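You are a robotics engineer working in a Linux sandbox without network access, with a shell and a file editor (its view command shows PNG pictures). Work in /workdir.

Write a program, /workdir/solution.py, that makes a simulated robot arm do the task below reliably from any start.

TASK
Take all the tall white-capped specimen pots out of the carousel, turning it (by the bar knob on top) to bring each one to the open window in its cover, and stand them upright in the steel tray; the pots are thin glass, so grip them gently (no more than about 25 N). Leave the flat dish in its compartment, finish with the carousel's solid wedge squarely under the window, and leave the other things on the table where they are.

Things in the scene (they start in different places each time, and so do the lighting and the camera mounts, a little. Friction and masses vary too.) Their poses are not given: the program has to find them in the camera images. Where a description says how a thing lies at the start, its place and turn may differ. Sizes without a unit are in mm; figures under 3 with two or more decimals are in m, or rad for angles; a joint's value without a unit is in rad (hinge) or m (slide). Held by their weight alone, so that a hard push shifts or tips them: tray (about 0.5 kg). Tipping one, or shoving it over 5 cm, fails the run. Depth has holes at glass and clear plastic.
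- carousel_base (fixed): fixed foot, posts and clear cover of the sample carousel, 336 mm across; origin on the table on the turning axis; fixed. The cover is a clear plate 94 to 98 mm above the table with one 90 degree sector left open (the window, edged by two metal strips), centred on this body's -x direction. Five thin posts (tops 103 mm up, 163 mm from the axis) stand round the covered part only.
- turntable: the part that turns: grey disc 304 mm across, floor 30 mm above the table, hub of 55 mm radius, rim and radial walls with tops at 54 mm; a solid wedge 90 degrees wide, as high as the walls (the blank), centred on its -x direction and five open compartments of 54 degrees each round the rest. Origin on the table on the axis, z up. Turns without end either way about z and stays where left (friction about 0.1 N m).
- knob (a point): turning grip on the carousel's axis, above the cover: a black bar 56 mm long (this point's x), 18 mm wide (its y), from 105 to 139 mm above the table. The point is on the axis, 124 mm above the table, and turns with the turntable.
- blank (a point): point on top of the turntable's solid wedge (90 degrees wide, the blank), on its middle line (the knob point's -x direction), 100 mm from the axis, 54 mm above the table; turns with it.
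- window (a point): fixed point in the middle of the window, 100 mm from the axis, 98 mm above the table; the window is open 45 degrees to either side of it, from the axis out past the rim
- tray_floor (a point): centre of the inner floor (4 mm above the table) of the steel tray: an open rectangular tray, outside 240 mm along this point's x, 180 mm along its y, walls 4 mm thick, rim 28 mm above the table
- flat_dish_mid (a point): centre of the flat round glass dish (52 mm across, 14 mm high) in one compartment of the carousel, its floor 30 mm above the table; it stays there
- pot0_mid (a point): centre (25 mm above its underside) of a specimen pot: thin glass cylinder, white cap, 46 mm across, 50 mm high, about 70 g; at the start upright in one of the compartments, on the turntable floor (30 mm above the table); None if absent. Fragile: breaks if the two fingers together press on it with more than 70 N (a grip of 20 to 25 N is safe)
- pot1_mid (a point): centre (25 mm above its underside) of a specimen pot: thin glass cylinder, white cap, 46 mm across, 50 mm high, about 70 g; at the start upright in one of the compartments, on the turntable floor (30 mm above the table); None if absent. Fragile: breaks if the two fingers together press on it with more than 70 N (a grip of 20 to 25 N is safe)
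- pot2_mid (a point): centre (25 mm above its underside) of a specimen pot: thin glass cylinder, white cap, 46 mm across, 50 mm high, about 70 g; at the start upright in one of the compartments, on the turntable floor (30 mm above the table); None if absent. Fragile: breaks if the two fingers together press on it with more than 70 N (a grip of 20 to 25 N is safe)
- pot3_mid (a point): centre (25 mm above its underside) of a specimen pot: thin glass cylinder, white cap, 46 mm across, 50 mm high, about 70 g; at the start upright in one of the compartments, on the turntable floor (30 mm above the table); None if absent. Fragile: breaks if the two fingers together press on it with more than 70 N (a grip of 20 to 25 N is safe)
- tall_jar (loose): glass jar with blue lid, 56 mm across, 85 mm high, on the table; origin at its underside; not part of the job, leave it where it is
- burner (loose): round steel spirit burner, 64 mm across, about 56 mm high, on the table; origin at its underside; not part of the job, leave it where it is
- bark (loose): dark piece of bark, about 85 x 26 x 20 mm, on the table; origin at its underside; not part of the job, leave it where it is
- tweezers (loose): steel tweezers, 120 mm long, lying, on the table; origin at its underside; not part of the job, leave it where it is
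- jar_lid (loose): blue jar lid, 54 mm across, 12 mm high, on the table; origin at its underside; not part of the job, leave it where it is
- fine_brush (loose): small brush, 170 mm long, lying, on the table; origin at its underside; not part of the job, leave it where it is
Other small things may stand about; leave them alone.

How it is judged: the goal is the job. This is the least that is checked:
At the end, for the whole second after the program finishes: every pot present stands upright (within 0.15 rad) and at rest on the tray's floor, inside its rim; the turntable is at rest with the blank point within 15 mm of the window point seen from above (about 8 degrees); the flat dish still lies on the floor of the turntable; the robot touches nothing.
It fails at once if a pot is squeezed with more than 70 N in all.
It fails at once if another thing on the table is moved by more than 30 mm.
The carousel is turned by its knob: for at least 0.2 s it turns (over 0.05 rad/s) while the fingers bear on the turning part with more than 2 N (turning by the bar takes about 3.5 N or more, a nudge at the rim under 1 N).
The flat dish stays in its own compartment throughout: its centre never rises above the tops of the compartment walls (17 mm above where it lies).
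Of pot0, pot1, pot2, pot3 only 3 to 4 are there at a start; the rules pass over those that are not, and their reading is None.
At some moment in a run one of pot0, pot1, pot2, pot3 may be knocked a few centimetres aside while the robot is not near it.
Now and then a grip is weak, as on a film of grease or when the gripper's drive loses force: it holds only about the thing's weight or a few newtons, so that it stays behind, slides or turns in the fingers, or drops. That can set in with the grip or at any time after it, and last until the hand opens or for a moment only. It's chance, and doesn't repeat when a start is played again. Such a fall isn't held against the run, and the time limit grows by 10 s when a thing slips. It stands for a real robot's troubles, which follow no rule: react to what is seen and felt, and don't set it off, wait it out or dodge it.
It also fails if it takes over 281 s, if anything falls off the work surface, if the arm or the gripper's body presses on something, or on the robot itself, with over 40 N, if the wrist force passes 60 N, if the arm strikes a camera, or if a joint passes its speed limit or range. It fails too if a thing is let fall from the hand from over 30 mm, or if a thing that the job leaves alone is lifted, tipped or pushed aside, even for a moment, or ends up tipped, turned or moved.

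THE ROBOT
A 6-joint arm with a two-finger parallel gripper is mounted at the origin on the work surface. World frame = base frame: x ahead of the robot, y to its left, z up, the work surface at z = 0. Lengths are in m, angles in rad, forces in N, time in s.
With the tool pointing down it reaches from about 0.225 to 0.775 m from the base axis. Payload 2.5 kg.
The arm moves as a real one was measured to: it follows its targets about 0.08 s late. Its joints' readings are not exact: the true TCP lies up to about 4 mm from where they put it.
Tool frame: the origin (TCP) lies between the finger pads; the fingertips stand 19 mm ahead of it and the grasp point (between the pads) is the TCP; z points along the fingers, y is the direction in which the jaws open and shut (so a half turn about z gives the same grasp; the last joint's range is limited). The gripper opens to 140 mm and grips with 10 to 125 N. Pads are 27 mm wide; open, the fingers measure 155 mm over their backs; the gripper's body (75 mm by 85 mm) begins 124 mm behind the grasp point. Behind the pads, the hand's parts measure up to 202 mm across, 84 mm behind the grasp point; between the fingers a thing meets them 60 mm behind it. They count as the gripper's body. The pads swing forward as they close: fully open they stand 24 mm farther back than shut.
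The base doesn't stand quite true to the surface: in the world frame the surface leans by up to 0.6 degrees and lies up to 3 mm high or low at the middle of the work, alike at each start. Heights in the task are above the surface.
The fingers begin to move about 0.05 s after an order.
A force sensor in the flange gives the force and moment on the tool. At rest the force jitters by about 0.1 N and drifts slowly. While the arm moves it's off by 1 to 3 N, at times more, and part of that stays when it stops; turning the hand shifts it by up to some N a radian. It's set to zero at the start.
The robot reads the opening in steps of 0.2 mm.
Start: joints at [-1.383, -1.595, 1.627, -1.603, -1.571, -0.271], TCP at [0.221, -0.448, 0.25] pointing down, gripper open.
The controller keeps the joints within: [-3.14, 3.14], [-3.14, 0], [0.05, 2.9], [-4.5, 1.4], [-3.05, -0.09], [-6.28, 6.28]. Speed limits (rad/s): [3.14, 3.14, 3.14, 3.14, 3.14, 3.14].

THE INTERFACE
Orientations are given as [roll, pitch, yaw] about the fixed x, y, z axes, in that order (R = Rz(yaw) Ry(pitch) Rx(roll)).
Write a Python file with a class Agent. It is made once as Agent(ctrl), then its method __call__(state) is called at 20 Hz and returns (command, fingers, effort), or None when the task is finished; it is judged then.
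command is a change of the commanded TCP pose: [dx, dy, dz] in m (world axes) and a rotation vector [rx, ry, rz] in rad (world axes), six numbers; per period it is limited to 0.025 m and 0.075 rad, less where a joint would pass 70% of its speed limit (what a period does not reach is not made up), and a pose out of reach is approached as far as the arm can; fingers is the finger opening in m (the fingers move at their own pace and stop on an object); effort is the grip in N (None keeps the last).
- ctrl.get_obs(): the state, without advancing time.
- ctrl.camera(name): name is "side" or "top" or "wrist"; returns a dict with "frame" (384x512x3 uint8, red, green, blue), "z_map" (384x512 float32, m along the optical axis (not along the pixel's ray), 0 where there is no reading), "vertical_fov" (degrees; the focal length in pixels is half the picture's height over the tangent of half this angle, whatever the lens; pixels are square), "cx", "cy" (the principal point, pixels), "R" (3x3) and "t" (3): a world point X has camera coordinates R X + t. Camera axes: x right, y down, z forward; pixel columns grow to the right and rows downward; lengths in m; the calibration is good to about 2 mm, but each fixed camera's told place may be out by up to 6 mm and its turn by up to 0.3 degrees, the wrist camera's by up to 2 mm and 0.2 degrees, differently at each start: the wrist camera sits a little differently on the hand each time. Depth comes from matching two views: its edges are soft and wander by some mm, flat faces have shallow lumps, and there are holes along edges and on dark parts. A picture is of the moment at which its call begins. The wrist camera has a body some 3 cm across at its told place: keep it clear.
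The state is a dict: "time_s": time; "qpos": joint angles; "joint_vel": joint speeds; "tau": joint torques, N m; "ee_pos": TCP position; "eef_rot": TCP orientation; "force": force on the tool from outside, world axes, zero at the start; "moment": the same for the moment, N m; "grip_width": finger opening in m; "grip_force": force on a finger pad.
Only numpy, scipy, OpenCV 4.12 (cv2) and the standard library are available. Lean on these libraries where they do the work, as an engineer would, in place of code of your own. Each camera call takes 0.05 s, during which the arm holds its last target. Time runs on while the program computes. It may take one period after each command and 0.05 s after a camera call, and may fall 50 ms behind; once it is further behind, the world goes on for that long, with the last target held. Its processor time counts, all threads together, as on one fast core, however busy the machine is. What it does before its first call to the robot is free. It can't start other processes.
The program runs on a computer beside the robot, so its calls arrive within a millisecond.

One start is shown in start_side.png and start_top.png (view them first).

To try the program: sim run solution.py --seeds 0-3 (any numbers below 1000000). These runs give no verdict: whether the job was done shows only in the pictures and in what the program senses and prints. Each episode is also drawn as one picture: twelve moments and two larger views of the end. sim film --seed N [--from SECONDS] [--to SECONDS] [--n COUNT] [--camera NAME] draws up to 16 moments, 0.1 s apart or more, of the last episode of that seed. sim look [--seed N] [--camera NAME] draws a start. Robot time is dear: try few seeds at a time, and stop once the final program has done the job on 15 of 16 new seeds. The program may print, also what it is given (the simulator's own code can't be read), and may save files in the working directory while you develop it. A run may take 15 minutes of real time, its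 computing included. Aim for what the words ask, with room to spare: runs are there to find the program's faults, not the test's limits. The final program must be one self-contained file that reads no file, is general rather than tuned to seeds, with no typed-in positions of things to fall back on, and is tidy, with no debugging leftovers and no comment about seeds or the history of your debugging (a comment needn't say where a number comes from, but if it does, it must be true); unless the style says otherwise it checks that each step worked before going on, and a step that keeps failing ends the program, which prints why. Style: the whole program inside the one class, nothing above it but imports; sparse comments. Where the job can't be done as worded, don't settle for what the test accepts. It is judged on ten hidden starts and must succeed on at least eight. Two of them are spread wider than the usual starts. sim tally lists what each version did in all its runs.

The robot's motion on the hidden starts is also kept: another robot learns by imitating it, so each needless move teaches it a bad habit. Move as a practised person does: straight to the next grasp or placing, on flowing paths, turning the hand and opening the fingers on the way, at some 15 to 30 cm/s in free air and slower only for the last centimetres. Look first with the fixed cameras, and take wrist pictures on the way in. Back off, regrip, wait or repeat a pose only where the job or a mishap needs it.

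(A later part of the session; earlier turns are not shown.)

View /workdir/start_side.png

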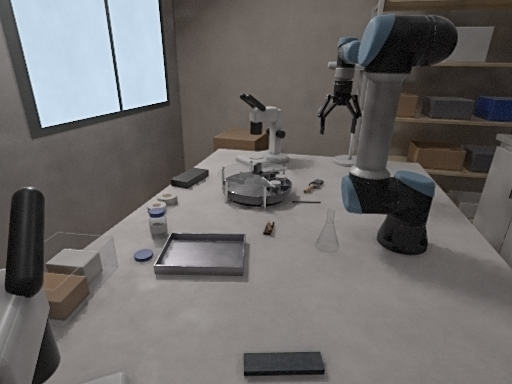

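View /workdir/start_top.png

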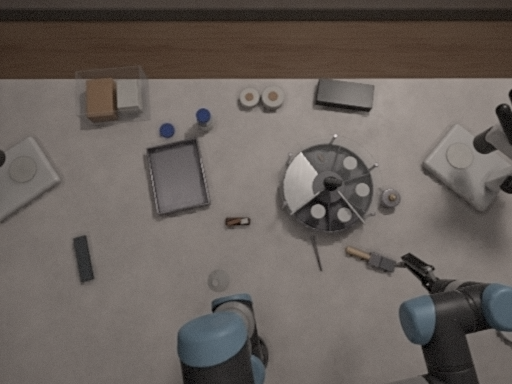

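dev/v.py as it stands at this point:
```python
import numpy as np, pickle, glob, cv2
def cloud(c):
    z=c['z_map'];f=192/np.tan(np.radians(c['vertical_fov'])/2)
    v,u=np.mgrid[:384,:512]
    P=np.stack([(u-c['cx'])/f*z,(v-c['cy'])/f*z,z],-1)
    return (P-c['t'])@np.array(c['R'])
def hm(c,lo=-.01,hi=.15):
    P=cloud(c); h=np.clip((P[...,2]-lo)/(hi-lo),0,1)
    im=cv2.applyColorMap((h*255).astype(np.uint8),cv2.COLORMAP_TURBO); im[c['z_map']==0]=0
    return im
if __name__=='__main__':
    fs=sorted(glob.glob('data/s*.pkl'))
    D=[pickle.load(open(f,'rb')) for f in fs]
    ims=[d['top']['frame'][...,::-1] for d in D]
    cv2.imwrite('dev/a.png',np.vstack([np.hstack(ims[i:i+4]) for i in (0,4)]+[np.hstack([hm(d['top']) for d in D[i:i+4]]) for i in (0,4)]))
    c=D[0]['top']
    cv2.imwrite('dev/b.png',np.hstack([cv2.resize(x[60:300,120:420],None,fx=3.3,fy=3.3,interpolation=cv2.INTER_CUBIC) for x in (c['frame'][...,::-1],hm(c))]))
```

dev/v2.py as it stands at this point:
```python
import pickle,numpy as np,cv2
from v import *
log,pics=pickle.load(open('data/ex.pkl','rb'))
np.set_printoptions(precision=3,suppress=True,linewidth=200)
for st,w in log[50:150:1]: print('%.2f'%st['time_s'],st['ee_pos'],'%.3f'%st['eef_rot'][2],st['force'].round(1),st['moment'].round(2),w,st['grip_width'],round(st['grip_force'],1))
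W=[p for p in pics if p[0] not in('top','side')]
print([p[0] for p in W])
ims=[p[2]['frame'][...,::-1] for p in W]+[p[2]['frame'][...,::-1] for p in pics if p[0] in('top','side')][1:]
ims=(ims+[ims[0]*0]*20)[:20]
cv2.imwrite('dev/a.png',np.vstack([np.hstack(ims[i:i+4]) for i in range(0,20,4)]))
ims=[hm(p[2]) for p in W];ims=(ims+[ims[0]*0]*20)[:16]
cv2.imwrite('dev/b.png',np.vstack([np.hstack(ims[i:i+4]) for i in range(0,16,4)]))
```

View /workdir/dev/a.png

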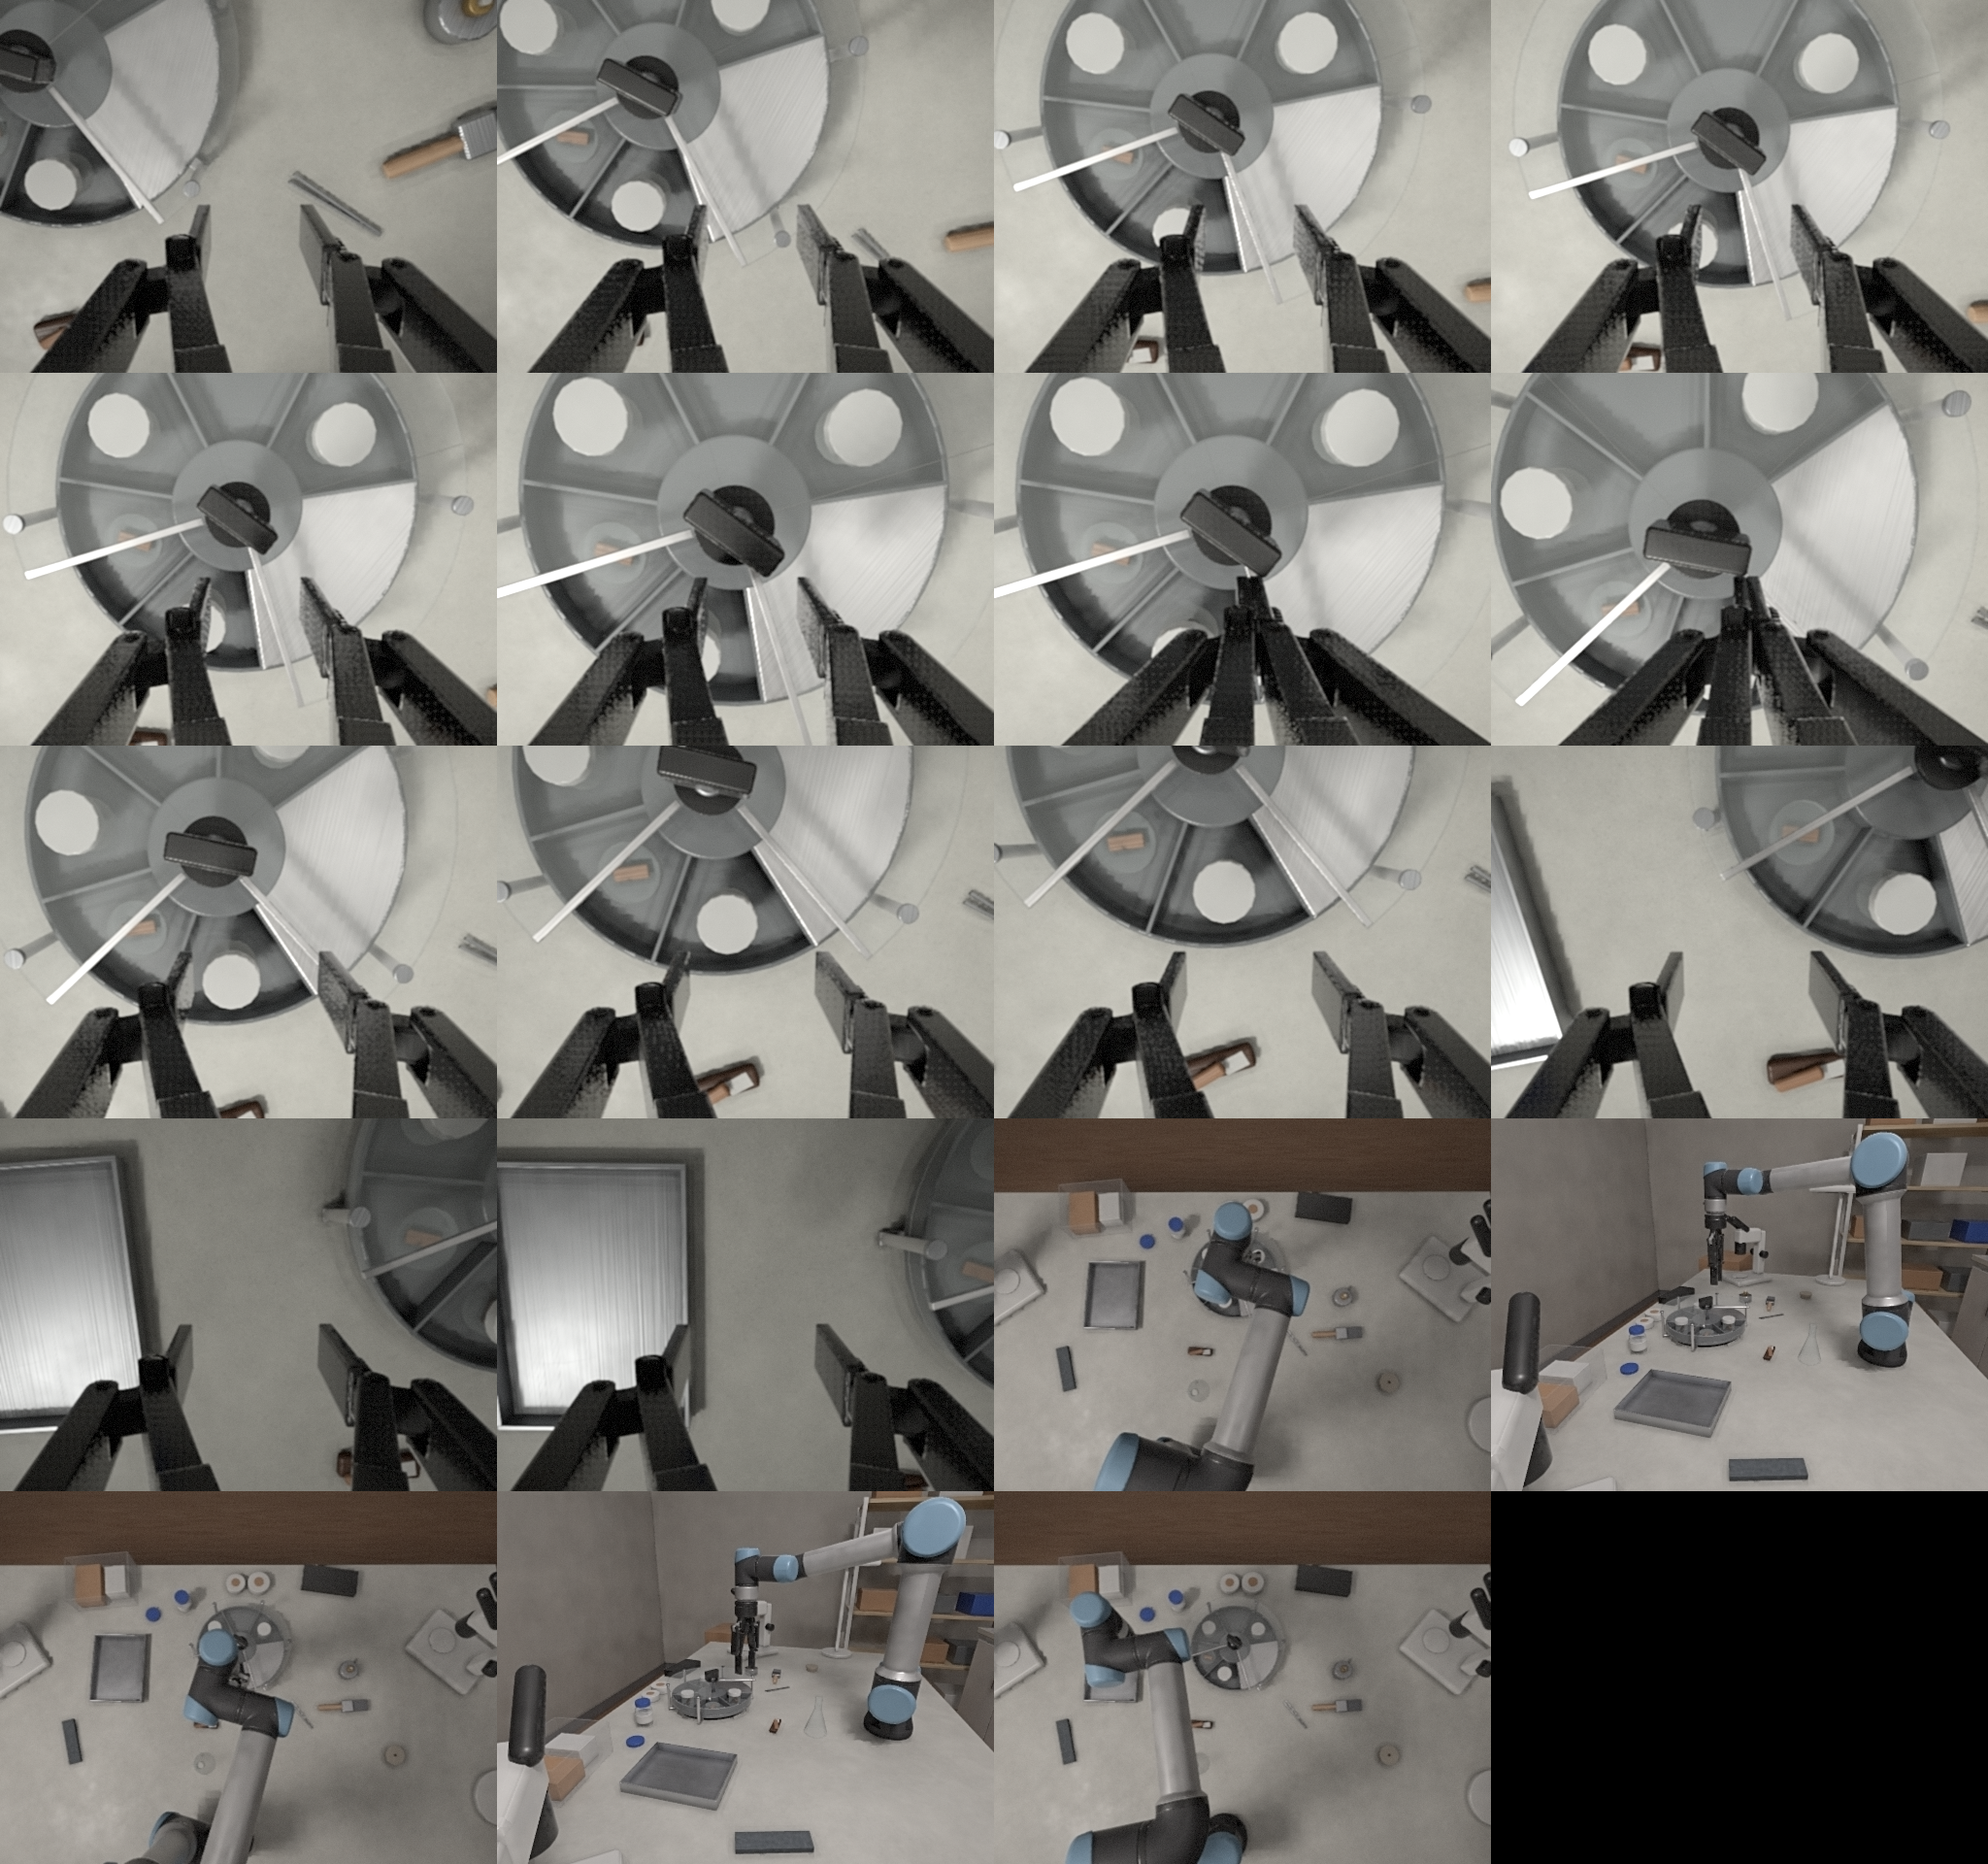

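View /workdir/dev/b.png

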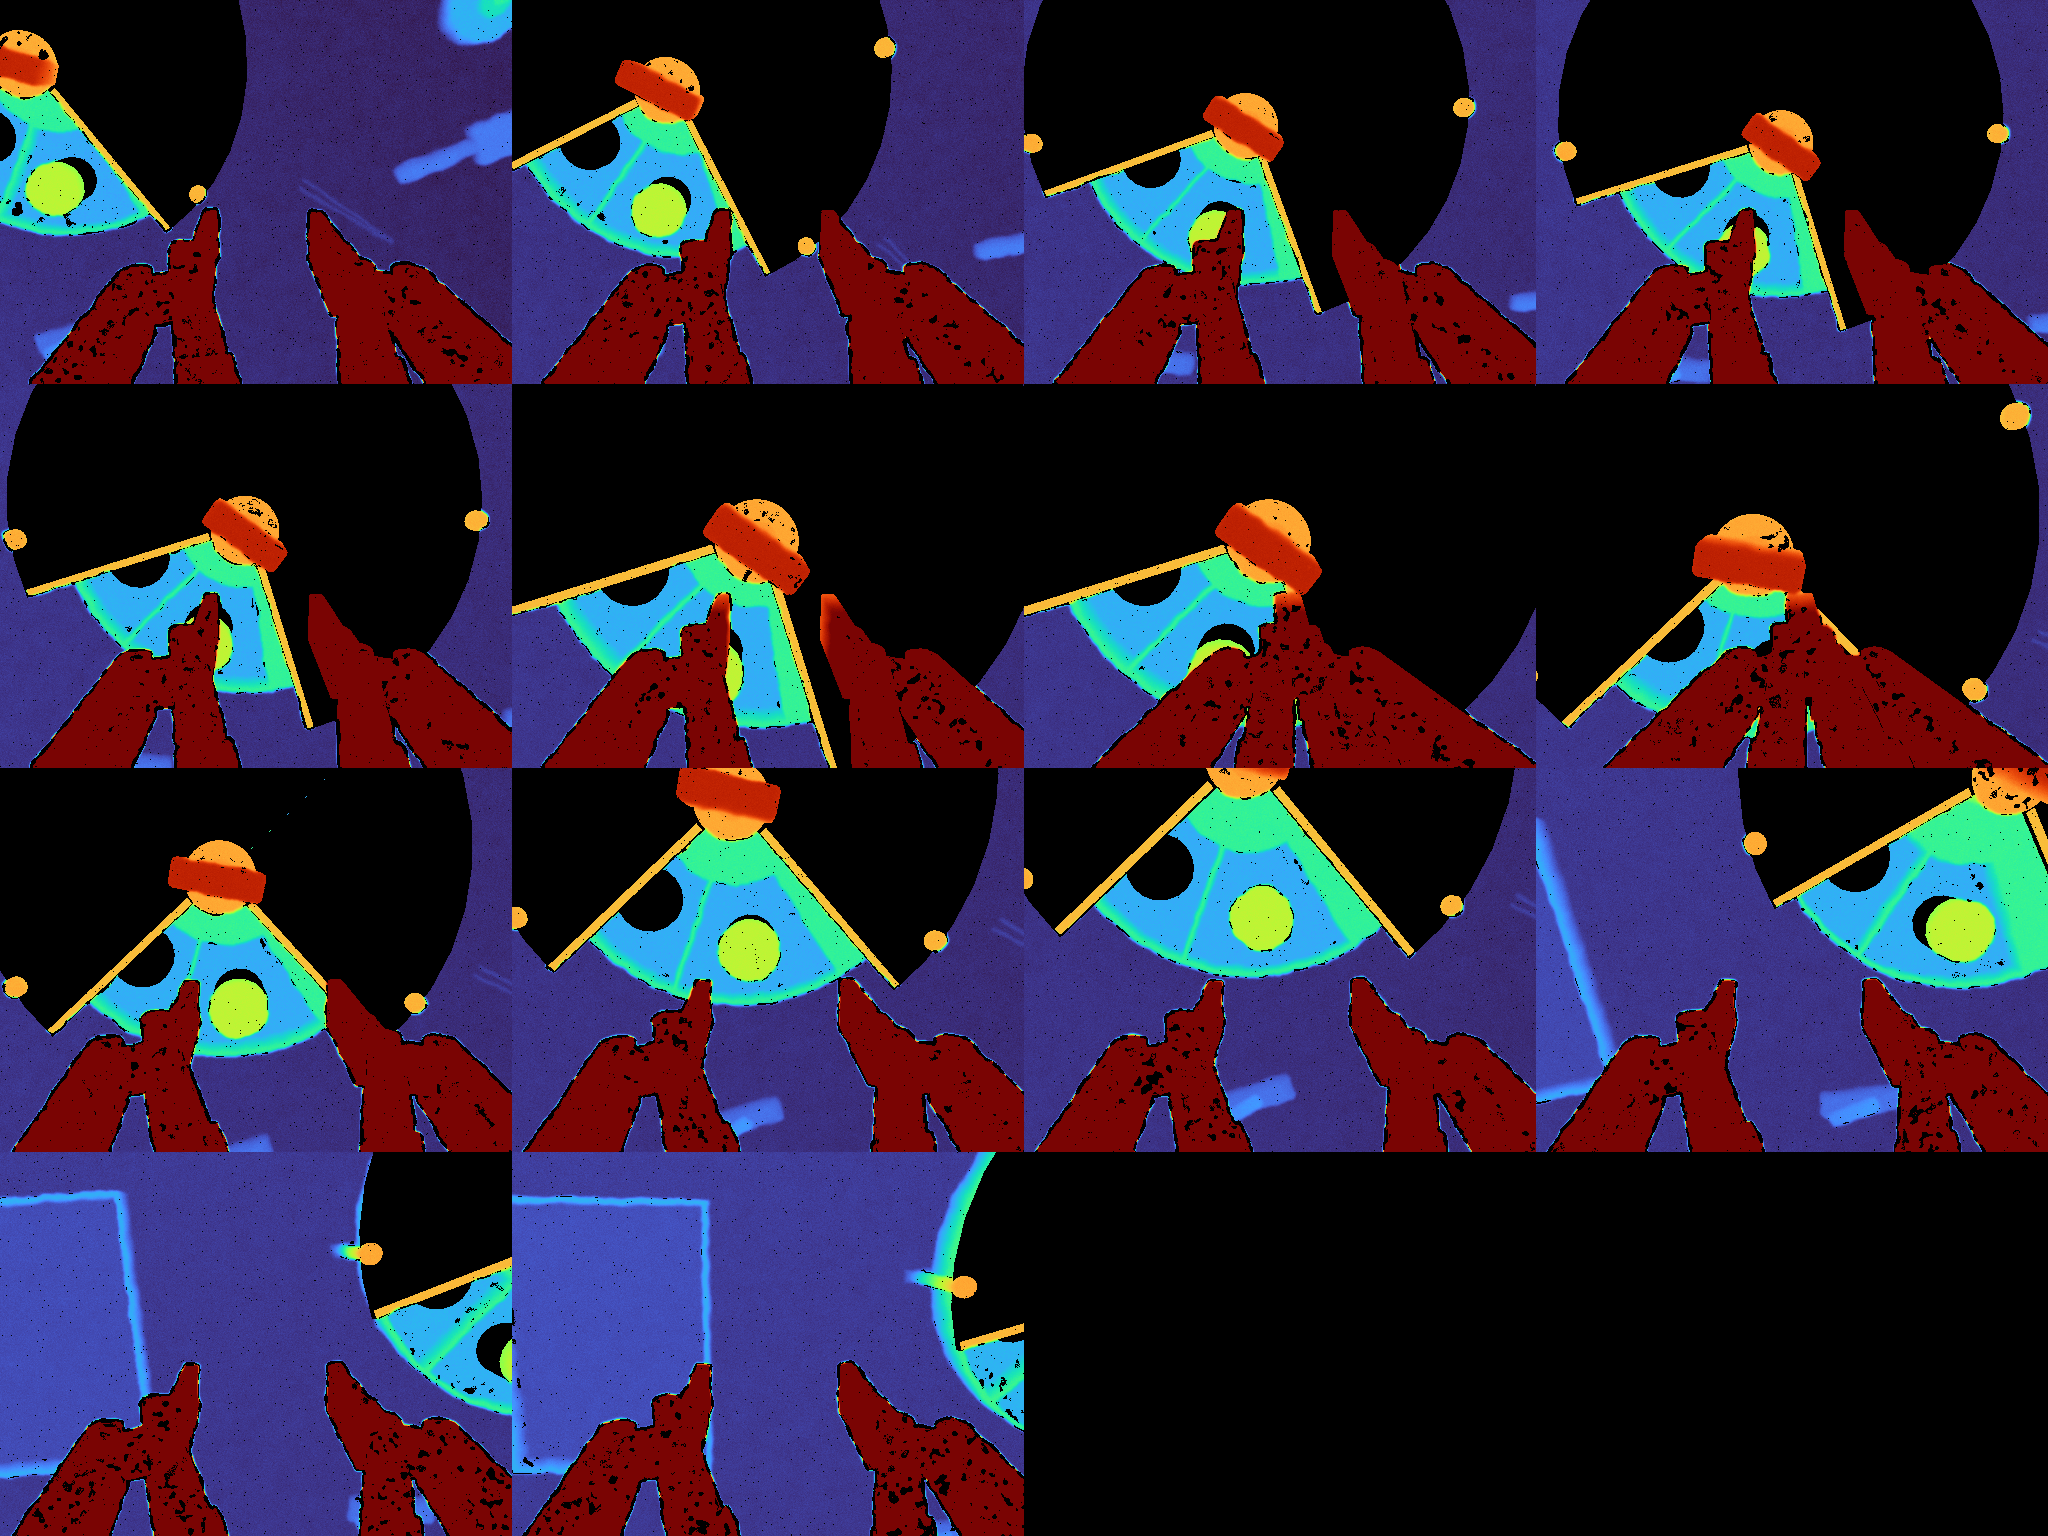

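```bash
cd /workdir; cat > solution.py <<'E'
import cv2
import numpy as np
from scipy import ndimage, optimize
from scipy.spatial.transform import Rotation


class Agent:
    """Empties the specimen carousel into the tray, then closes its window with the blank.

    The hand's pose is [x, y, z, yaw, tilt]; its path is a sum of overlapping smooth strokes.
    Heights in pictures are above the table.
    """

    DT = 0.05
    SPEED, TURN_RATE, RAMP = 0.27, 1.25, 0.4
    OPEN, EFFORT, TIP = 0.068, 20.0, 0.019
    POT_R, POT_H, GRIP_DEPTH = 0.023, 0.050, 0.003
    DECK, COVER, COVER_R, KNOB_TOP, KNOB_GRIP = 0.030, 0.096, 0.168, 0.139, 0.132
    TRAY_HALF, TRAY_FLOOR = np.array([0.116, 0.086]), 0.004
    CRUISE = 0.172
    BAYS = np.radians([-108, -54, 0, 54, 108])

    def __init__(self, ctrl):
        cv2.setNumThreads(1)
        self.ctrl = ctrl
        self.strokes, self.tick = [], 0
        self.fingers = 0.14
        self.plane, self.top_shift = np.zeros(3), np.zeros(3)
        self.bias_fit = np.array([0j, 0.05])
        self.tare = np.zeros(3)
        self.pose = None
        self.job = self._job()

    def __call__(self, state):
        self.state = state
        if self.pose is None:
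            self.pose = np.r_[state["ee_pos"], state["eef_rot"][2], 0.0]
            self.goal, self.first_yaw = self.pose.copy(), self.pose[3]
        try:
            next(self.job)
        except StopIteration:
            return None
        except RuntimeError as reason:
            print(f"Stopped: {reason}")
            return None
        self.tick += 1
        self.strokes = [s for s in self.strokes if self.tick * self.DT < s[1] + s[2]]
        pose = self.goal - sum(d * (1 - self._progress(self.tick * self.DT - t0, span)) for d, t0, span in self.strokes)
        turn = (self._attitude(pose) * self._attitude(self.pose).inv()).as_rotvec()
        command = np.r_[pose[:3] - self.pose[:3], turn]
        self.pose = pose
        return command, self.fingers, self.EFFORT

    # ---- the job

    def _job(self):
        self._survey()
        placed = 0
        while self.pots:
            bay = self._next_bay()
            error = self._wrap(self.window - self.angle - np.angle(self.pots[bay]))
            if abs(error) > 0.25:
                yield from self._turn(np.angle(self.pots[bay]))
            yield from self._pick(bay)
            yield from self._place()
            del self.pots[bay]
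        yield from self._turn(np.pi)
        self._stroke(z=self.goal[2] + 0.07)
        yield from self._until(self._end() + 0.2)
        cam = self._picture("wrist")
        self._see_knob(cam)
        print("final", np.degrees(self._wrap(self.angle + np.pi - self.window)))
        self._picture("top")

    def _next_bay(self):
        """First bay of the shortest round of turns that ends with the blank in the window."""
        here = self._wrap(self.window - self.angle)
        bays = sorted(self.pots)

        def cost(order):
            steps = np.abs(self._wrap(np.diff([here, *self.BAYS[order], np.pi])))
            return steps.sum() + 2.0 * (steps > 0.25).sum()

        rounds = [bays[i:] + bays[:i][::-1] for i in range(len(bays))]
        rounds += [bays[:i + 1][::-1] + bays[i + 1:] for i in range(len(bays))]
        return min(rounds, key=cost)[0]

    def _turn(self, direction):
        """Brings a direction on the turntable to the middle of the window."""
        turn = self._wrap(self.window - self.angle - direction)
        yaws = self._wrap(self.angle) + np.pi * np.arange(-2, 3)
        yaw = min(yaws, key=lambda a: abs(a - self.goal[3]) + 0.6 * abs(a + turn))
        self.fingers = self.OPEN
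        arrive = self._travel(self.axis, yaw, self.CRUISE + 0.01)
        yield from self._until(arrive - 0.3)
        before = self.angle
        if not self._see_knob(self._picture("wrist")):
            raise RuntimeError("the knob is not in sight")
        slip = self._wrap(self.angle - before)
        self._stroke(xy=self.axis, yaw=yaw + slip)
        self._stroke(z=self._ground(self.axis) + self.KNOB_GRIP, speed=0.12)
        yield from self._until(self._end())
        self._zero_force()
        if not (yield from self._grip(0.018)):
            raise RuntimeError("missed the knob")
        turn -= slip
        end = self._stroke(yaw=self.goal[3] + turn)
        while self._now() < end + 0.1:
            self._comply()
            yield
        self.angle += turn
        yield from self._release()

    def _pick(self, bay):
        spot = self.pots[bay] * np.exp(1j * self.angle)
        xy = self.axis + [spot.real, spot.imag]
        off = self._wrap(self.goal[3] - self.window, np.pi)
        yaw = self.goal[3] - off + np.clip(off, -0.35, 0.35)
        self.fingers = self.OPEN
        arrive = self._travel(xy, yaw, self.CRUISE)
        yield from self._until(arrive - 0.25)
        caps = self._caps(self._picture("wrist"), self.DECK + self.POT_H, xy, 0.05)
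        if not caps:
            raise RuntimeError("no pot in the window")
        cap = caps[0]
        print("pot", np.round(1e3 * (cap - np.r_[xy, 0]), 1))
        self._stroke(xy=cap[:2])
        z = self._ground(xy) + cap[2] - self.GRIP_DEPTH
        self._lower(z, self._now())
        yield from self._until(self._end())
        self.in_tray = self._caps(self._picture("top"), self.TRAY_FLOOR + self.POT_H, self.tray[:2], 0.14)
        if not (yield from self._grip(2 * self.POT_R)):
            raise RuntimeError("missed the pot")

    def _place(self):
        xy = self._free_slot()
        arrive = self._travel(xy, self.goal[3], self.CRUISE)
        yield from self._until(arrive - 0.45)
        cam = self._picture("wrist")
        pts = cam["pts"][::3, ::3].reshape(-1, 3)
        floor = pts[(np.abs(self._to_tray(pts[:, :2])) < self.TRAY_HALF - 0.02).all(1) & (pts[:, 2] < 0.02), 2]
        height = np.median(floor) if len(floor) > 100 else self.TRAY_FLOOR
        z = self._ground(xy) + height + self.POT_H - self.GRIP_DEPTH
        self._lower(z + 0.003, self._now())
        yield from self._until(self._end())
        self._zero_force()
        while self._force()[2] < 3 and self.goal[2] > z - 0.008:
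            self.goal[2] -= 0.0006
            yield
        self.goal[2] = self.state["ee_pos"][2]
        print("touch", round(1e3 * (self.goal[2] - z), 1), round(height, 4), len(floor))
        yield from self._release()

    def _free_slot(self):
        slots = self._from_tray(np.array([[a, b] for a in (-0.055, 0.055) for b in (-0.04, 0.04)]))
        free = [s for s in slots if all(np.linalg.norm(s - c[:2]) > 0.07 for c in self.in_tray)]
        return max(free, key=lambda s: np.linalg.norm(s - self.goal[:2]))

    # ---- hand

    def _grip(self, width):
        self.fingers = max(width - 0.02, 0.0)
        for _ in range(16):
            yield
            if self.state["grip_force"] > 0.6 * self.EFFORT:
                break
        yield
        return abs(self.state["grip_width"] - width) < 0.006

    def _release(self):
        clear = min(self.state["grip_width"] + 0.012, self.OPEN - 0.002)
        self.fingers = self.OPEN
        for _ in range(20):
            yield
            if self.state["grip_width"] > clear:
                return
        raise RuntimeError("the fingers do not open")

    def _force(self):
        """Wrist force, less the part of the sensor's offset that turns with the hand."""
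        drift = self.bias_fit[0] / self.bias_fit[1] * self._swing()
        return self.state["force"] - [drift.real, drift.imag, 0] - self.tare

    def _swing(self):
        return np.exp(1j * self.state["eef_rot"][2]) - np.exp(1j * self.first_yaw)

    def _zero_force(self):
        swing = self._swing()
        self.bias_fit += [complex(*self.state["force"][:2]) * swing.conjugate(), abs(swing) ** 2]
        self.tare = self.tare + self._force()

    def _comply(self):
        force = self._force()[:2]
        size = np.linalg.norm(force)
        if size > 4:
            self.goal[:2] += force / size * min(2e-5 * (size - 4), 5e-4)

    # ---- motion

    def _now(self):
        return self.tick * self.DT

    def _end(self):
        return max([t0 + span for _, t0, span in self.strokes], default=self._now())

    def _until(self, time):
        while self._now() < time - 1e-6:
            yield

    def _progress(self, t, span):
        ramp = min(self.RAMP, span / 2)

        def ramped(u):
            v = np.clip(u, 0, ramp)
            return v / 2 - ramp / (2 * np.pi) * np.sin(np.pi * v / ramp) + max(u - ramp, 0)

        t = min(t, span)
        return (ramped(t) - ramped(t - span + ramp)) / (span - ramp)

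    def _stroke(self, xy=None, z=None, yaw=None, tilt=None, start=None, speed=SPEED):
        """Adds a smooth move of the goal to the path and returns the time at which it ends."""
        goal = self.goal.copy()
        for index, value in ((slice(2), xy), (2, z), (3, yaw), (4, tilt)):
            if value is not None:
                goal[index] = value
        step, self.goal = goal - self.goal, goal
        steady = max(np.linalg.norm(step[:3]) / speed, np.linalg.norm(step[3:]) / self.TURN_RATE)
        span = steady + self.RAMP if steady > self.RAMP else max(2 * np.sqrt(steady * self.RAMP), 0.3)
        start = self._now() if start is None else max(start, self._now())
        self.strokes.append((step, start, span))
        return start + span

    def _travel(self, xy, yaw, height):
        """Rises to a height and, rounding the corner, crosses to xy; returns the time of arrival."""
        z = self._ground(xy) + height
        if z < self.goal[2]:
            return self._stroke(xy=xy, z=z, yaw=yaw)
        risen = self._stroke(z=z)
        return self._stroke(xy=xy, yaw=yaw, start=risen - 0.35)

    def _lower(self, z, start):
        near = self._stroke(z=z + 0.015, start=start)
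        return self._stroke(z=z, start=near - 0.3, speed=0.06)

    @staticmethod
    def _attitude(pose):
        return Rotation.from_euler("xyz", [np.pi, pose[4], pose[3]])

    # ---- geometry

    @staticmethod
    def _wrap(angle, period=2 * np.pi):
        return (angle + period / 2) % period - period / 2

    def _ground(self, xy):
        return xy[..., 0] * self.plane[0] + xy[..., 1] * self.plane[1] + self.plane[2]

    @staticmethod
    def _rot(angle):
        return np.array([[np.cos(angle), -np.sin(angle)], [np.sin(angle), np.cos(angle)]])

    def _to_tray(self, xy):
        return (xy - self.tray[:2]) @ self._rot(self.tray[2])

    def _from_tray(self, xy):
        return xy @ self._rot(self.tray[2]).T + self.tray[:2]

    # ---- sight

    def _picture(self, name):
        raw = self.ctrl.camera(name)
        depth, rot = raw["z_map"], np.asarray(raw["R"])
        rows, cols = depth.shape
        focal = rows / 2 / np.tan(np.radians(raw["vertical_fov"]) / 2)
        lens = np.array([[focal, 0, raw["cx"]], [0, focal, raw["cy"]], [0, 0, 1]]) @ rot
        eye = -rot.T @ raw["t"] + (self.top_shift if name == "top" else 0)
        grid = np.dstack([*np.meshgrid(np.arange(cols, dtype="f4"), np.arange(rows, dtype="f4")), np.ones_like(depth)])
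        rays = cv2.transform(grid, np.linalg.inv(lens))
        pts = rays * np.where(depth > 0, depth, np.nan)[..., None] + eye.astype("f4")
        pts[..., 2] -= self._ground(pts)
        gray = cv2.cvtColor(raw["frame"], cv2.COLOR_RGB2GRAY).astype("f4")
        return {"pts": pts, "rays": rays, "gray": gray, "hole": depth == 0, "lens": lens, "eye": eye}

    def _sample(self, cam, image, xy, height):
        """Values of an image at places on a level above the table; NaN outside the picture."""
        uv = (np.dstack([xy, self._ground(xy) + height]) - cam["eye"]) @ cam["lens"].T
        uv = (uv[..., :2] / uv[..., 2:]).astype("f4")
        return cv2.remap(image.astype("f4"), uv, None, cv2.INTER_LINEAR, borderValue=np.nan)

    def _polar(self, cam, image, radii, height):
        """An image unrolled round the carousel's axis: a row for each radius, a column for each degree."""
        angles = np.radians(np.arange(360))
        xy = self.axis + radii[:, None, None] * np.c_[np.cos(angles), np.sin(angles)]
        return self._sample(cam, image, xy, height)

    @staticmethod
    def _quarter(profile):
        """Direction of the 90 degree sector that stands out of a profile round the axis."""
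        box = ndimage.uniform_filter1d(profile, 91, mode="wrap")
        rise = ndimage.gaussian_filter1d(profile, 2, order=1, mode="wrap")
        near = (np.argmax(box) + np.arange(-12, 13)) % 360
        return np.radians(near[np.argmax((np.roll(rise, 45) - np.roll(rise, -45))[near])])

    def _survey(self):
        cam = self._picture("top")
        self._find_table(cam)
        self._find_carousel(cam)
        self._find_tray(cam)
        self.pots = self._see_pots(cam)
        print(self.axis, np.degrees([self.window, self.angle]), self.tray, list(self.pots))

    def _find_table(self, cam):
        pts = cam["pts"][::3, ::3].reshape(-1, 3)
        pts = pts[(np.abs(pts - [0.48, 0, 0]) < [0.28, 0.5, 0.03]).all(1)]
        design, flat = np.c_[pts[:, :2], np.ones(len(pts))], slice(None)
        for band in (0.010, 0.005, 0.004, 0.004):
            self.plane = np.linalg.lstsq(design[flat], pts[flat, 2], rcond=None)[0]
            flat = np.abs(pts[:, 2] - design @ self.plane) < band
        cam["pts"][..., 2] -= self._ground(cam["pts"])

    def _find_carousel(self, cam):
        """The clear cover is a hole in the depth picture: a disc less the window."""
        hole = cv2.morphologyEx(cam["hole"].astype("u1"), cv2.MORPH_OPEN, np.ones((5, 5), "u1"))
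        outlines = cv2.findContours(hole, cv2.RETR_EXTERNAL, cv2.CHAIN_APPROX_NONE)[0]
        for outline in sorted(outlines, key=cv2.contourArea, reverse=True)[:4]:
            rays = cam["rays"][outline[:, 0, 1], outline[:, 0, 0]]
            edge = (cam["eye"] + rays * (self.COVER + self._ground(cam["eye"]) - cam["eye"][2]) / rays[:, 2:])[:, :2]
            fit = optimize.least_squares(lambda c: np.linalg.norm(edge - c, axis=1) - self.COVER_R + 0.002,
                                         cv2.minEnclosingCircle(edge.astype("f4"))[0], loss="cauchy", f_scale=0.002)
            if np.mean(np.abs(fit.fun) < 0.006) > 0.35 and np.ptp(edge, axis=0).min() > 0.25:
                break
        else:
            raise RuntimeError("the carousel is not in sight")
        self.axis = fit.x
        self.window = self._quarter(1 - self._polar(cam, cam["hole"], np.linspace(0.06, 0.155, 20), self.COVER).mean(0))
        shades = self._polar(cam, cam["gray"], np.linspace(0.062, 0.144, 28), 0.054)
        self.angle = self._quarter(np.log(np.percentile(shades, 20, axis=0) + 1)) + np.pi

    def _find_tray(self, cam):
        res, size = 0.005, 65
        xy = np.dstack(np.meshgrid(np.arange(0.1, 0.95, res), np.arange(-0.75, 0.75, res)))
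        height = np.nan_to_num(self._sample(cam, cam["pts"][..., 2], xy, 0.02))
        raised = np.clip(height, 0, 0.015)
        cell = np.dstack(np.meshgrid(*[(np.arange(size) - size // 2) * res] * 2))
        best = (0, None)
        for angle in np.radians(np.arange(0, 180, 4)):
            beyond = (np.abs(cell @ self._rot(angle)) - self.TRAY_HALF - 0.002).max(2)
            pattern = np.exp(-(beyond / 0.006) ** 2).astype("f4")
            pattern -= pattern.sum() * (beyond < 0.02) / (beyond < 0.02).sum()
            _, score, _, (u, v) = cv2.minMaxLoc(cv2.matchTemplate(raised, pattern.astype("f4"), cv2.TM_CCORR))
            if score > best[0]:
                best = (score, np.r_[xy[v + size // 2, u + size // 2], angle])
        self.tray = best[1]
        pts = cam["pts"][np.abs(cam["pts"][..., 2] - 0.022) < 0.012][:, :2]

        def off_rim(tray, pts):
            return (np.abs((pts - tray[:2]) @ self._rot(tray[2])) - self.TRAY_HALF - 0.002).max(1)

        rim = pts[np.abs(off_rim(self.tray, pts)) < 0.012]
        print("tray", best[0], len(rim))
        if len(rim) < 150:
            raise RuntimeError("the tray is not in sight")
        self.tray = optimize.least_squares(off_rim, self.tray, args=(rim,), loss="soft_l1", f_scale=0.003).x

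    def _see_pots(self, cam):
        """White caps by bay, as complex positions in the turntable's frame."""
        res = 0.002
        cell = np.dstack(np.meshgrid(*[np.arange(-0.16, 0.16, res)] * 2))
        gray = self._sample(cam, cam["gray"], self.axis + cell @ self._rot(self.angle).T, self.DECK + self.POT_H)
        shade = np.log(np.nan_to_num(gray) + 1)
        r = np.hypot(*np.mgrid[-15:16, -15:16]) * res
        disc, ring = (r < 0.021).astype("f4"), ((r > 0.025) & (r < 0.030)).astype("f4")
        contrast = cv2.filter2D(shade, -1, disc / disc.sum() - ring / ring.sum())
        spots = cell[..., 0] + 1j * cell[..., 1]
        pots = {}
        for bay, middle in enumerate(self.BAYS):
            inside = (np.abs(self._wrap(np.angle(spots) - middle)) < 0.32) & (np.abs(np.abs(spots) - 0.103) < 0.03)
            best = np.argmax(contrast[inside])
            print("  bay", bay, round(contrast[inside][best], 2), np.round(spots[inside][best] * np.exp(-1j * middle), 3))
            if contrast[inside][best] > 0.17:
                pots[bay] = spots[inside][best]
        return pots

    def _patches(self, cam, height, band, xy, reach):
        """Point sets of the connected surfaces at about a height, near a place, largest first."""
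        pts = cam["pts"]
        mask = (np.abs(pts[..., 2] - height) < band) & (np.hypot(pts[..., 0] - xy[0], pts[..., 1] - xy[1]) < reach)
        solid = cv2.morphologyEx(mask.astype("u1"), cv2.MORPH_CLOSE, np.ones((3, 3), "u1"))
        solid = cv2.morphologyEx(solid, cv2.MORPH_OPEN, np.ones((5, 5), "u1"))
        count, labels = cv2.connectedComponents(solid)
        return sorted((pts[mask & (labels == i)] for i in range(1, count)), key=len, reverse=True)

    def _caps(self, cam, height, xy, reach):
        """Top centres of upright pots near a place, nearest first."""
        caps = []
        for patch in self._patches(cam, height, 0.009, xy, reach + self.POT_R):
            outline = cv2.convexHull(patch[:, :2].copy())
            centre, radius = cv2.minEnclosingCircle(outline)
            if 0.017 < radius < 0.029 and cv2.contourArea(outline) > 0.6 * np.pi * radius ** 2:
                caps.append(np.r_[centre, np.median(patch[:, 2])])
        return sorted(caps, key=lambda c: np.linalg.norm(c[:2] - xy))

    def _see_knob(self, cam):
        """Corrects the axis, the table's height and the turntable's angle from a wrist picture of the bar."""
        patches = self._patches(cam, self.KNOB_TOP, 0.013, self.axis, 0.05)
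        if not patches:
            return False
        top = np.percentile(patches[0][:, 2], 70)
        bar = patches[0][patches[0][:, 2] > top - 0.004]
        centre, sides, degrees = cv2.minAreaRect(bar[:, :2].copy())
        angle = np.radians(degrees + 90 * (sides[1] > sides[0]))
        shift = np.r_[np.array(centre) - self.axis, top - self.KNOB_TOP]
        print("knob", np.round(shift * 1e3, 1), np.round(sides, 4), np.degrees(self._wrap(angle - self.angle, np.pi)).round(1))
        if abs(max(sides) - 0.056) > 0.01 or abs(min(sides) - 0.018) > 0.008:
            return False
        self.angle += self._wrap(angle - self.angle, np.pi)
        self.axis = self.axis + shift[:2]
        self.tray[:2] += shift[:2]
        self.plane[2] += shift[2]
        self.top_shift += shift
        return True
E
cat > dev/off.py <<'E'
import sys,pickle,glob,time,numpy as np
sys.path.insert(0,'/workdir')
from solution import Agent
class C:
    def __init__(s,d): s.d=d
    def camera(s,n): return s.d[n]
if __name__=='__main__':
  for f in sorted(glob.glob('data/s*.pkl')):
    a=Agent(C(pickle.load(open(f,'rb'))));t=time.process_time();a._survey();print(f,time.process_time()-t)
  log,pics=pickle.load(open('data/ex.pkl','rb'))
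  a=Agent(C({'top':pics[0][2]}));a._survey()
  for tag,st,c in pics:
    if tag in('top','side'):continue
    a.ctrl.d['wrist']=c;t=time.process_time();cam=a._picture('wrist');t1=time.process_time()
    print(tag,a._see_knob(cam),a.axis,a._caps(cam,.08,a.axis,.15),t1-t,time.process_time()-t1)
E
python3 dev/off.py
```

```text
tray 2.2943739891052246 684
  bay 0 0.67 (0.104-0.002j)
  bay 1 0.83 (0.106+0.002j)
  bay 2 1.11 (0.106-0.014j)
  bay 3 0.14 (0.098-0.015j)
  bay 4 0.65 (0.106-0.005j)
[ 0.58637449 -0.04658945] [160. 180.] [0.57103924 0.32942556 0.0259927 ] [0, 1, 2, 4]
data/s0_889.pkl 0.22726038300000018
tray 2.464465856552124 730
  bay 0 0.49 (0.111-0.004j)
  bay 1 0.1 (0.081-0.014j)
  bay 2 0.1 (0.1+0.018j)
  bay 3 0.51 (0.102-0j)
  bay 4 0.56 (0.107-0.001j)
[0.58611251 0.01809389] [208. 353.] [0.45035467 0.40119825 0.33299604] [0, 3, 4]
data/s1_891.pkl 0.18430984500000003
tray 2.623055934906006 815
  bay 0 0.61 (0.094+0.001j)
  bay 1 0.11 (0.1+0.022j)
  bay 2 0.6 (0.108+0.01j)
  bay 3 0.24 (0.111+0.031j)
  bay 4 0.81 (0.106+0.003j)
[ 0.63404293 -0.03586435] [149. 411.] [ 0.57106242  0.39506589 -0.00988336] [0, 2, 3, 4]
data/s2_890.pkl 0.18013043999999967
tray 1.9513123035430908 635
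  bay 0 0.54 (0.111+0j)
  bay 1 0.84 (0.104-0.006j)
  bay 2 0.59 (0.1-0.002j)
  bay 3 0.59 (0.102+0.005j)
  bay 4 0.15 (0.102+0.022j)
[ 0.49430994 -0.23105625] [182. 245.] [0.46599317 0.21289945 2.98725122] [0, 1, 2, 3]
data/s3_894.pkl 0.1874152269999998
tray 2.3154683113098145 744
  bay 0 0.15 (0.118+0.026j)
  bay 1 0.19 (0.08-0.016j)
  bay 2 0.43 (0.096-0.006j)
  bay 3 0.47 (0.098-0.003j)
  bay 4 0.41 (0.103+0j)
[ 0.56861243 -0.14302647] [170. 293.] [0.55436649 0.37253281 0.39105556] [1, 2, 3, 4]
data/s4_1427.pkl 0.18429918499999998
tray 2.113893985748291 654
  bay 0 0.21 (0.118+0.026j)
  bay 1 0.78 (0.102-0.002j)
  bay 2 0.51 (0.11+0j)
  bay 3 0.46 (0.107-0.001j)
  bay 4 0.54 (0.101-0.001j)
[ 0.54898258 -0.12995009] [152. 221.] [ 0.56557289  0.27484635 -0.01517722] [0, 1, 2, 3, 4]
data/s5_1421.pkl 0.1785029090000001
tray 2.382611036300659 719
  bay 0 0.65 (0.101-0.007j)
  bay 1 0.32 (0.116+0.037j)
  bay 2 0.91 (0.104-0.004j)
  bay 3 0.6 (0.101-0.006j)
  bay 4 0.1 (0.104+0.008j)
[ 0.57940913 -0.05020359] [164. 187.] [0.50035515 0.37518027 0.23764172] [0, 1, 2, 3]
data/s6_1424.pkl 0.19591108499999965
tray 2.2657766342163086 653
  bay 0 0.66 (0.102+0.004j)
  bay 1 0.14 (0.101-0.014j)
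  bay 2 0.58 (0.112+0.002j)
  bay 3 1.14 (0.1-0.002j)
  bay 4 0.74 (0.105-0j)
[ 0.51264235 -0.16781207] [168. 459.] [0.49024657 0.22628805 3.04285551] [0, 2, 3, 4]
data/s7_1430.pkl 0.2082472150000001
tray 2.623055934906006 815
  bay 0 0.61 (0.094+0.001j)
  bay 1 0.11 (0.1+0.022j)
  bay 2 0.6 (0.108+0.01j)
  bay 3 0.24 (0.111+0.031j)
  bay 4 0.81 (0.106+0.003j)
[ 0.63404293 -0.03586435] [149. 411.] [ 0.57106242  0.39506589 -0.00988336] [0, 2, 3, 4]
knob [-21.1 -11.6  -4.2] [0.0272 0.0179] 1.4
mv False [ 0.63404293 -0.03586435] [array([ 0.52569085, -0.00190156,  0.07601747])] 0.013355161999999865 0.018847136999999847
knob [-12.3  -0.3  -3.7] [0.0551 0.0179] 1.9
mv True [ 0.62177253 -0.03616153] [array([ 0.52477258, -0.00367277,  0.07655967])] 0.01237115099999997 0.019667827999999776
knob [ 0.4 -0.8  0.3] [0.0559 0.0176] 1.3
mv True [ 0.62213391 -0.03697219] [] 0.011832840999999927 0.018463847000000033
knob [ 0.4 -0.1  0.3] [0.0556 0.0181] 0.3
knob True [ 0.6225031 -0.0370735] [] 0.013024740999999729 0.019830018000000393
knob [-0.3  0.3 -0. ] [0.0556 0.0178] -0.6
mv True [ 0.62225157 -0.03677431] [] 0.011144861000000006 0.01786458599999996
knob [ 0.4 -0.1  0.1] [0.0558 0.0176] 0.3
knob2 True [ 0.6226716  -0.03684286] [] 0.01108819999999966 0.02049729800000044
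knob [-5.9  3.6  0.1] [0.0571 0.0317] -0.7
grip False [ 0.6226716  -0.03684286] [] 0.013989622999999618 0.02044815800000066
knob [-5.7 -1.2  0. ] [0.0655 0.0254] -1.5
turned True [ 0.61696804 -0.0380053 ] [] 0.012317130000000454 0.01762408599999965
knob [ 5.5  1.6 -0.2] [0.0558 0.0177] 1.4
mv True [ 0.62242937 -0.03642909] [array([ 0.52523136, -0.00309503,  0.07976638])] 0.011242100000000477 0.017950356000000056
knob [-0.1  0.2 -0.3] [0.0559 0.0182] -0.5
mv True [ 0.62233484 -0.03626592] [array([ 0.52546602, -0.00373876,  0.0798682 ])] 0.010236848999999992 0.019737916999999605
knob [-19.6 -12.1  -5. ] [0.0125 0.0025] 11.2
pot False [ 0.62233484 -0.03626592] [array([ 0.52490973, -0.0038001 ,  0.08018515])] 0.01284292099999984 0.01981302800000062
knob [-4.8  3.4 -2.3] [0.0174 0.0055] -0.6
mv False [ 0.62233484 -0.03626592] [array([ 0.52593809, -0.00587031,  0.08071937])] 0.011534529999999599 0.019634208000000264
mv False [ 0.62233484 -0.03626592] [] 0.011476791000000652 0.016248733999999487
tray False [ 0.62233484 -0.03626592] [] 0.011502639999999786 0.015425554000000119
```

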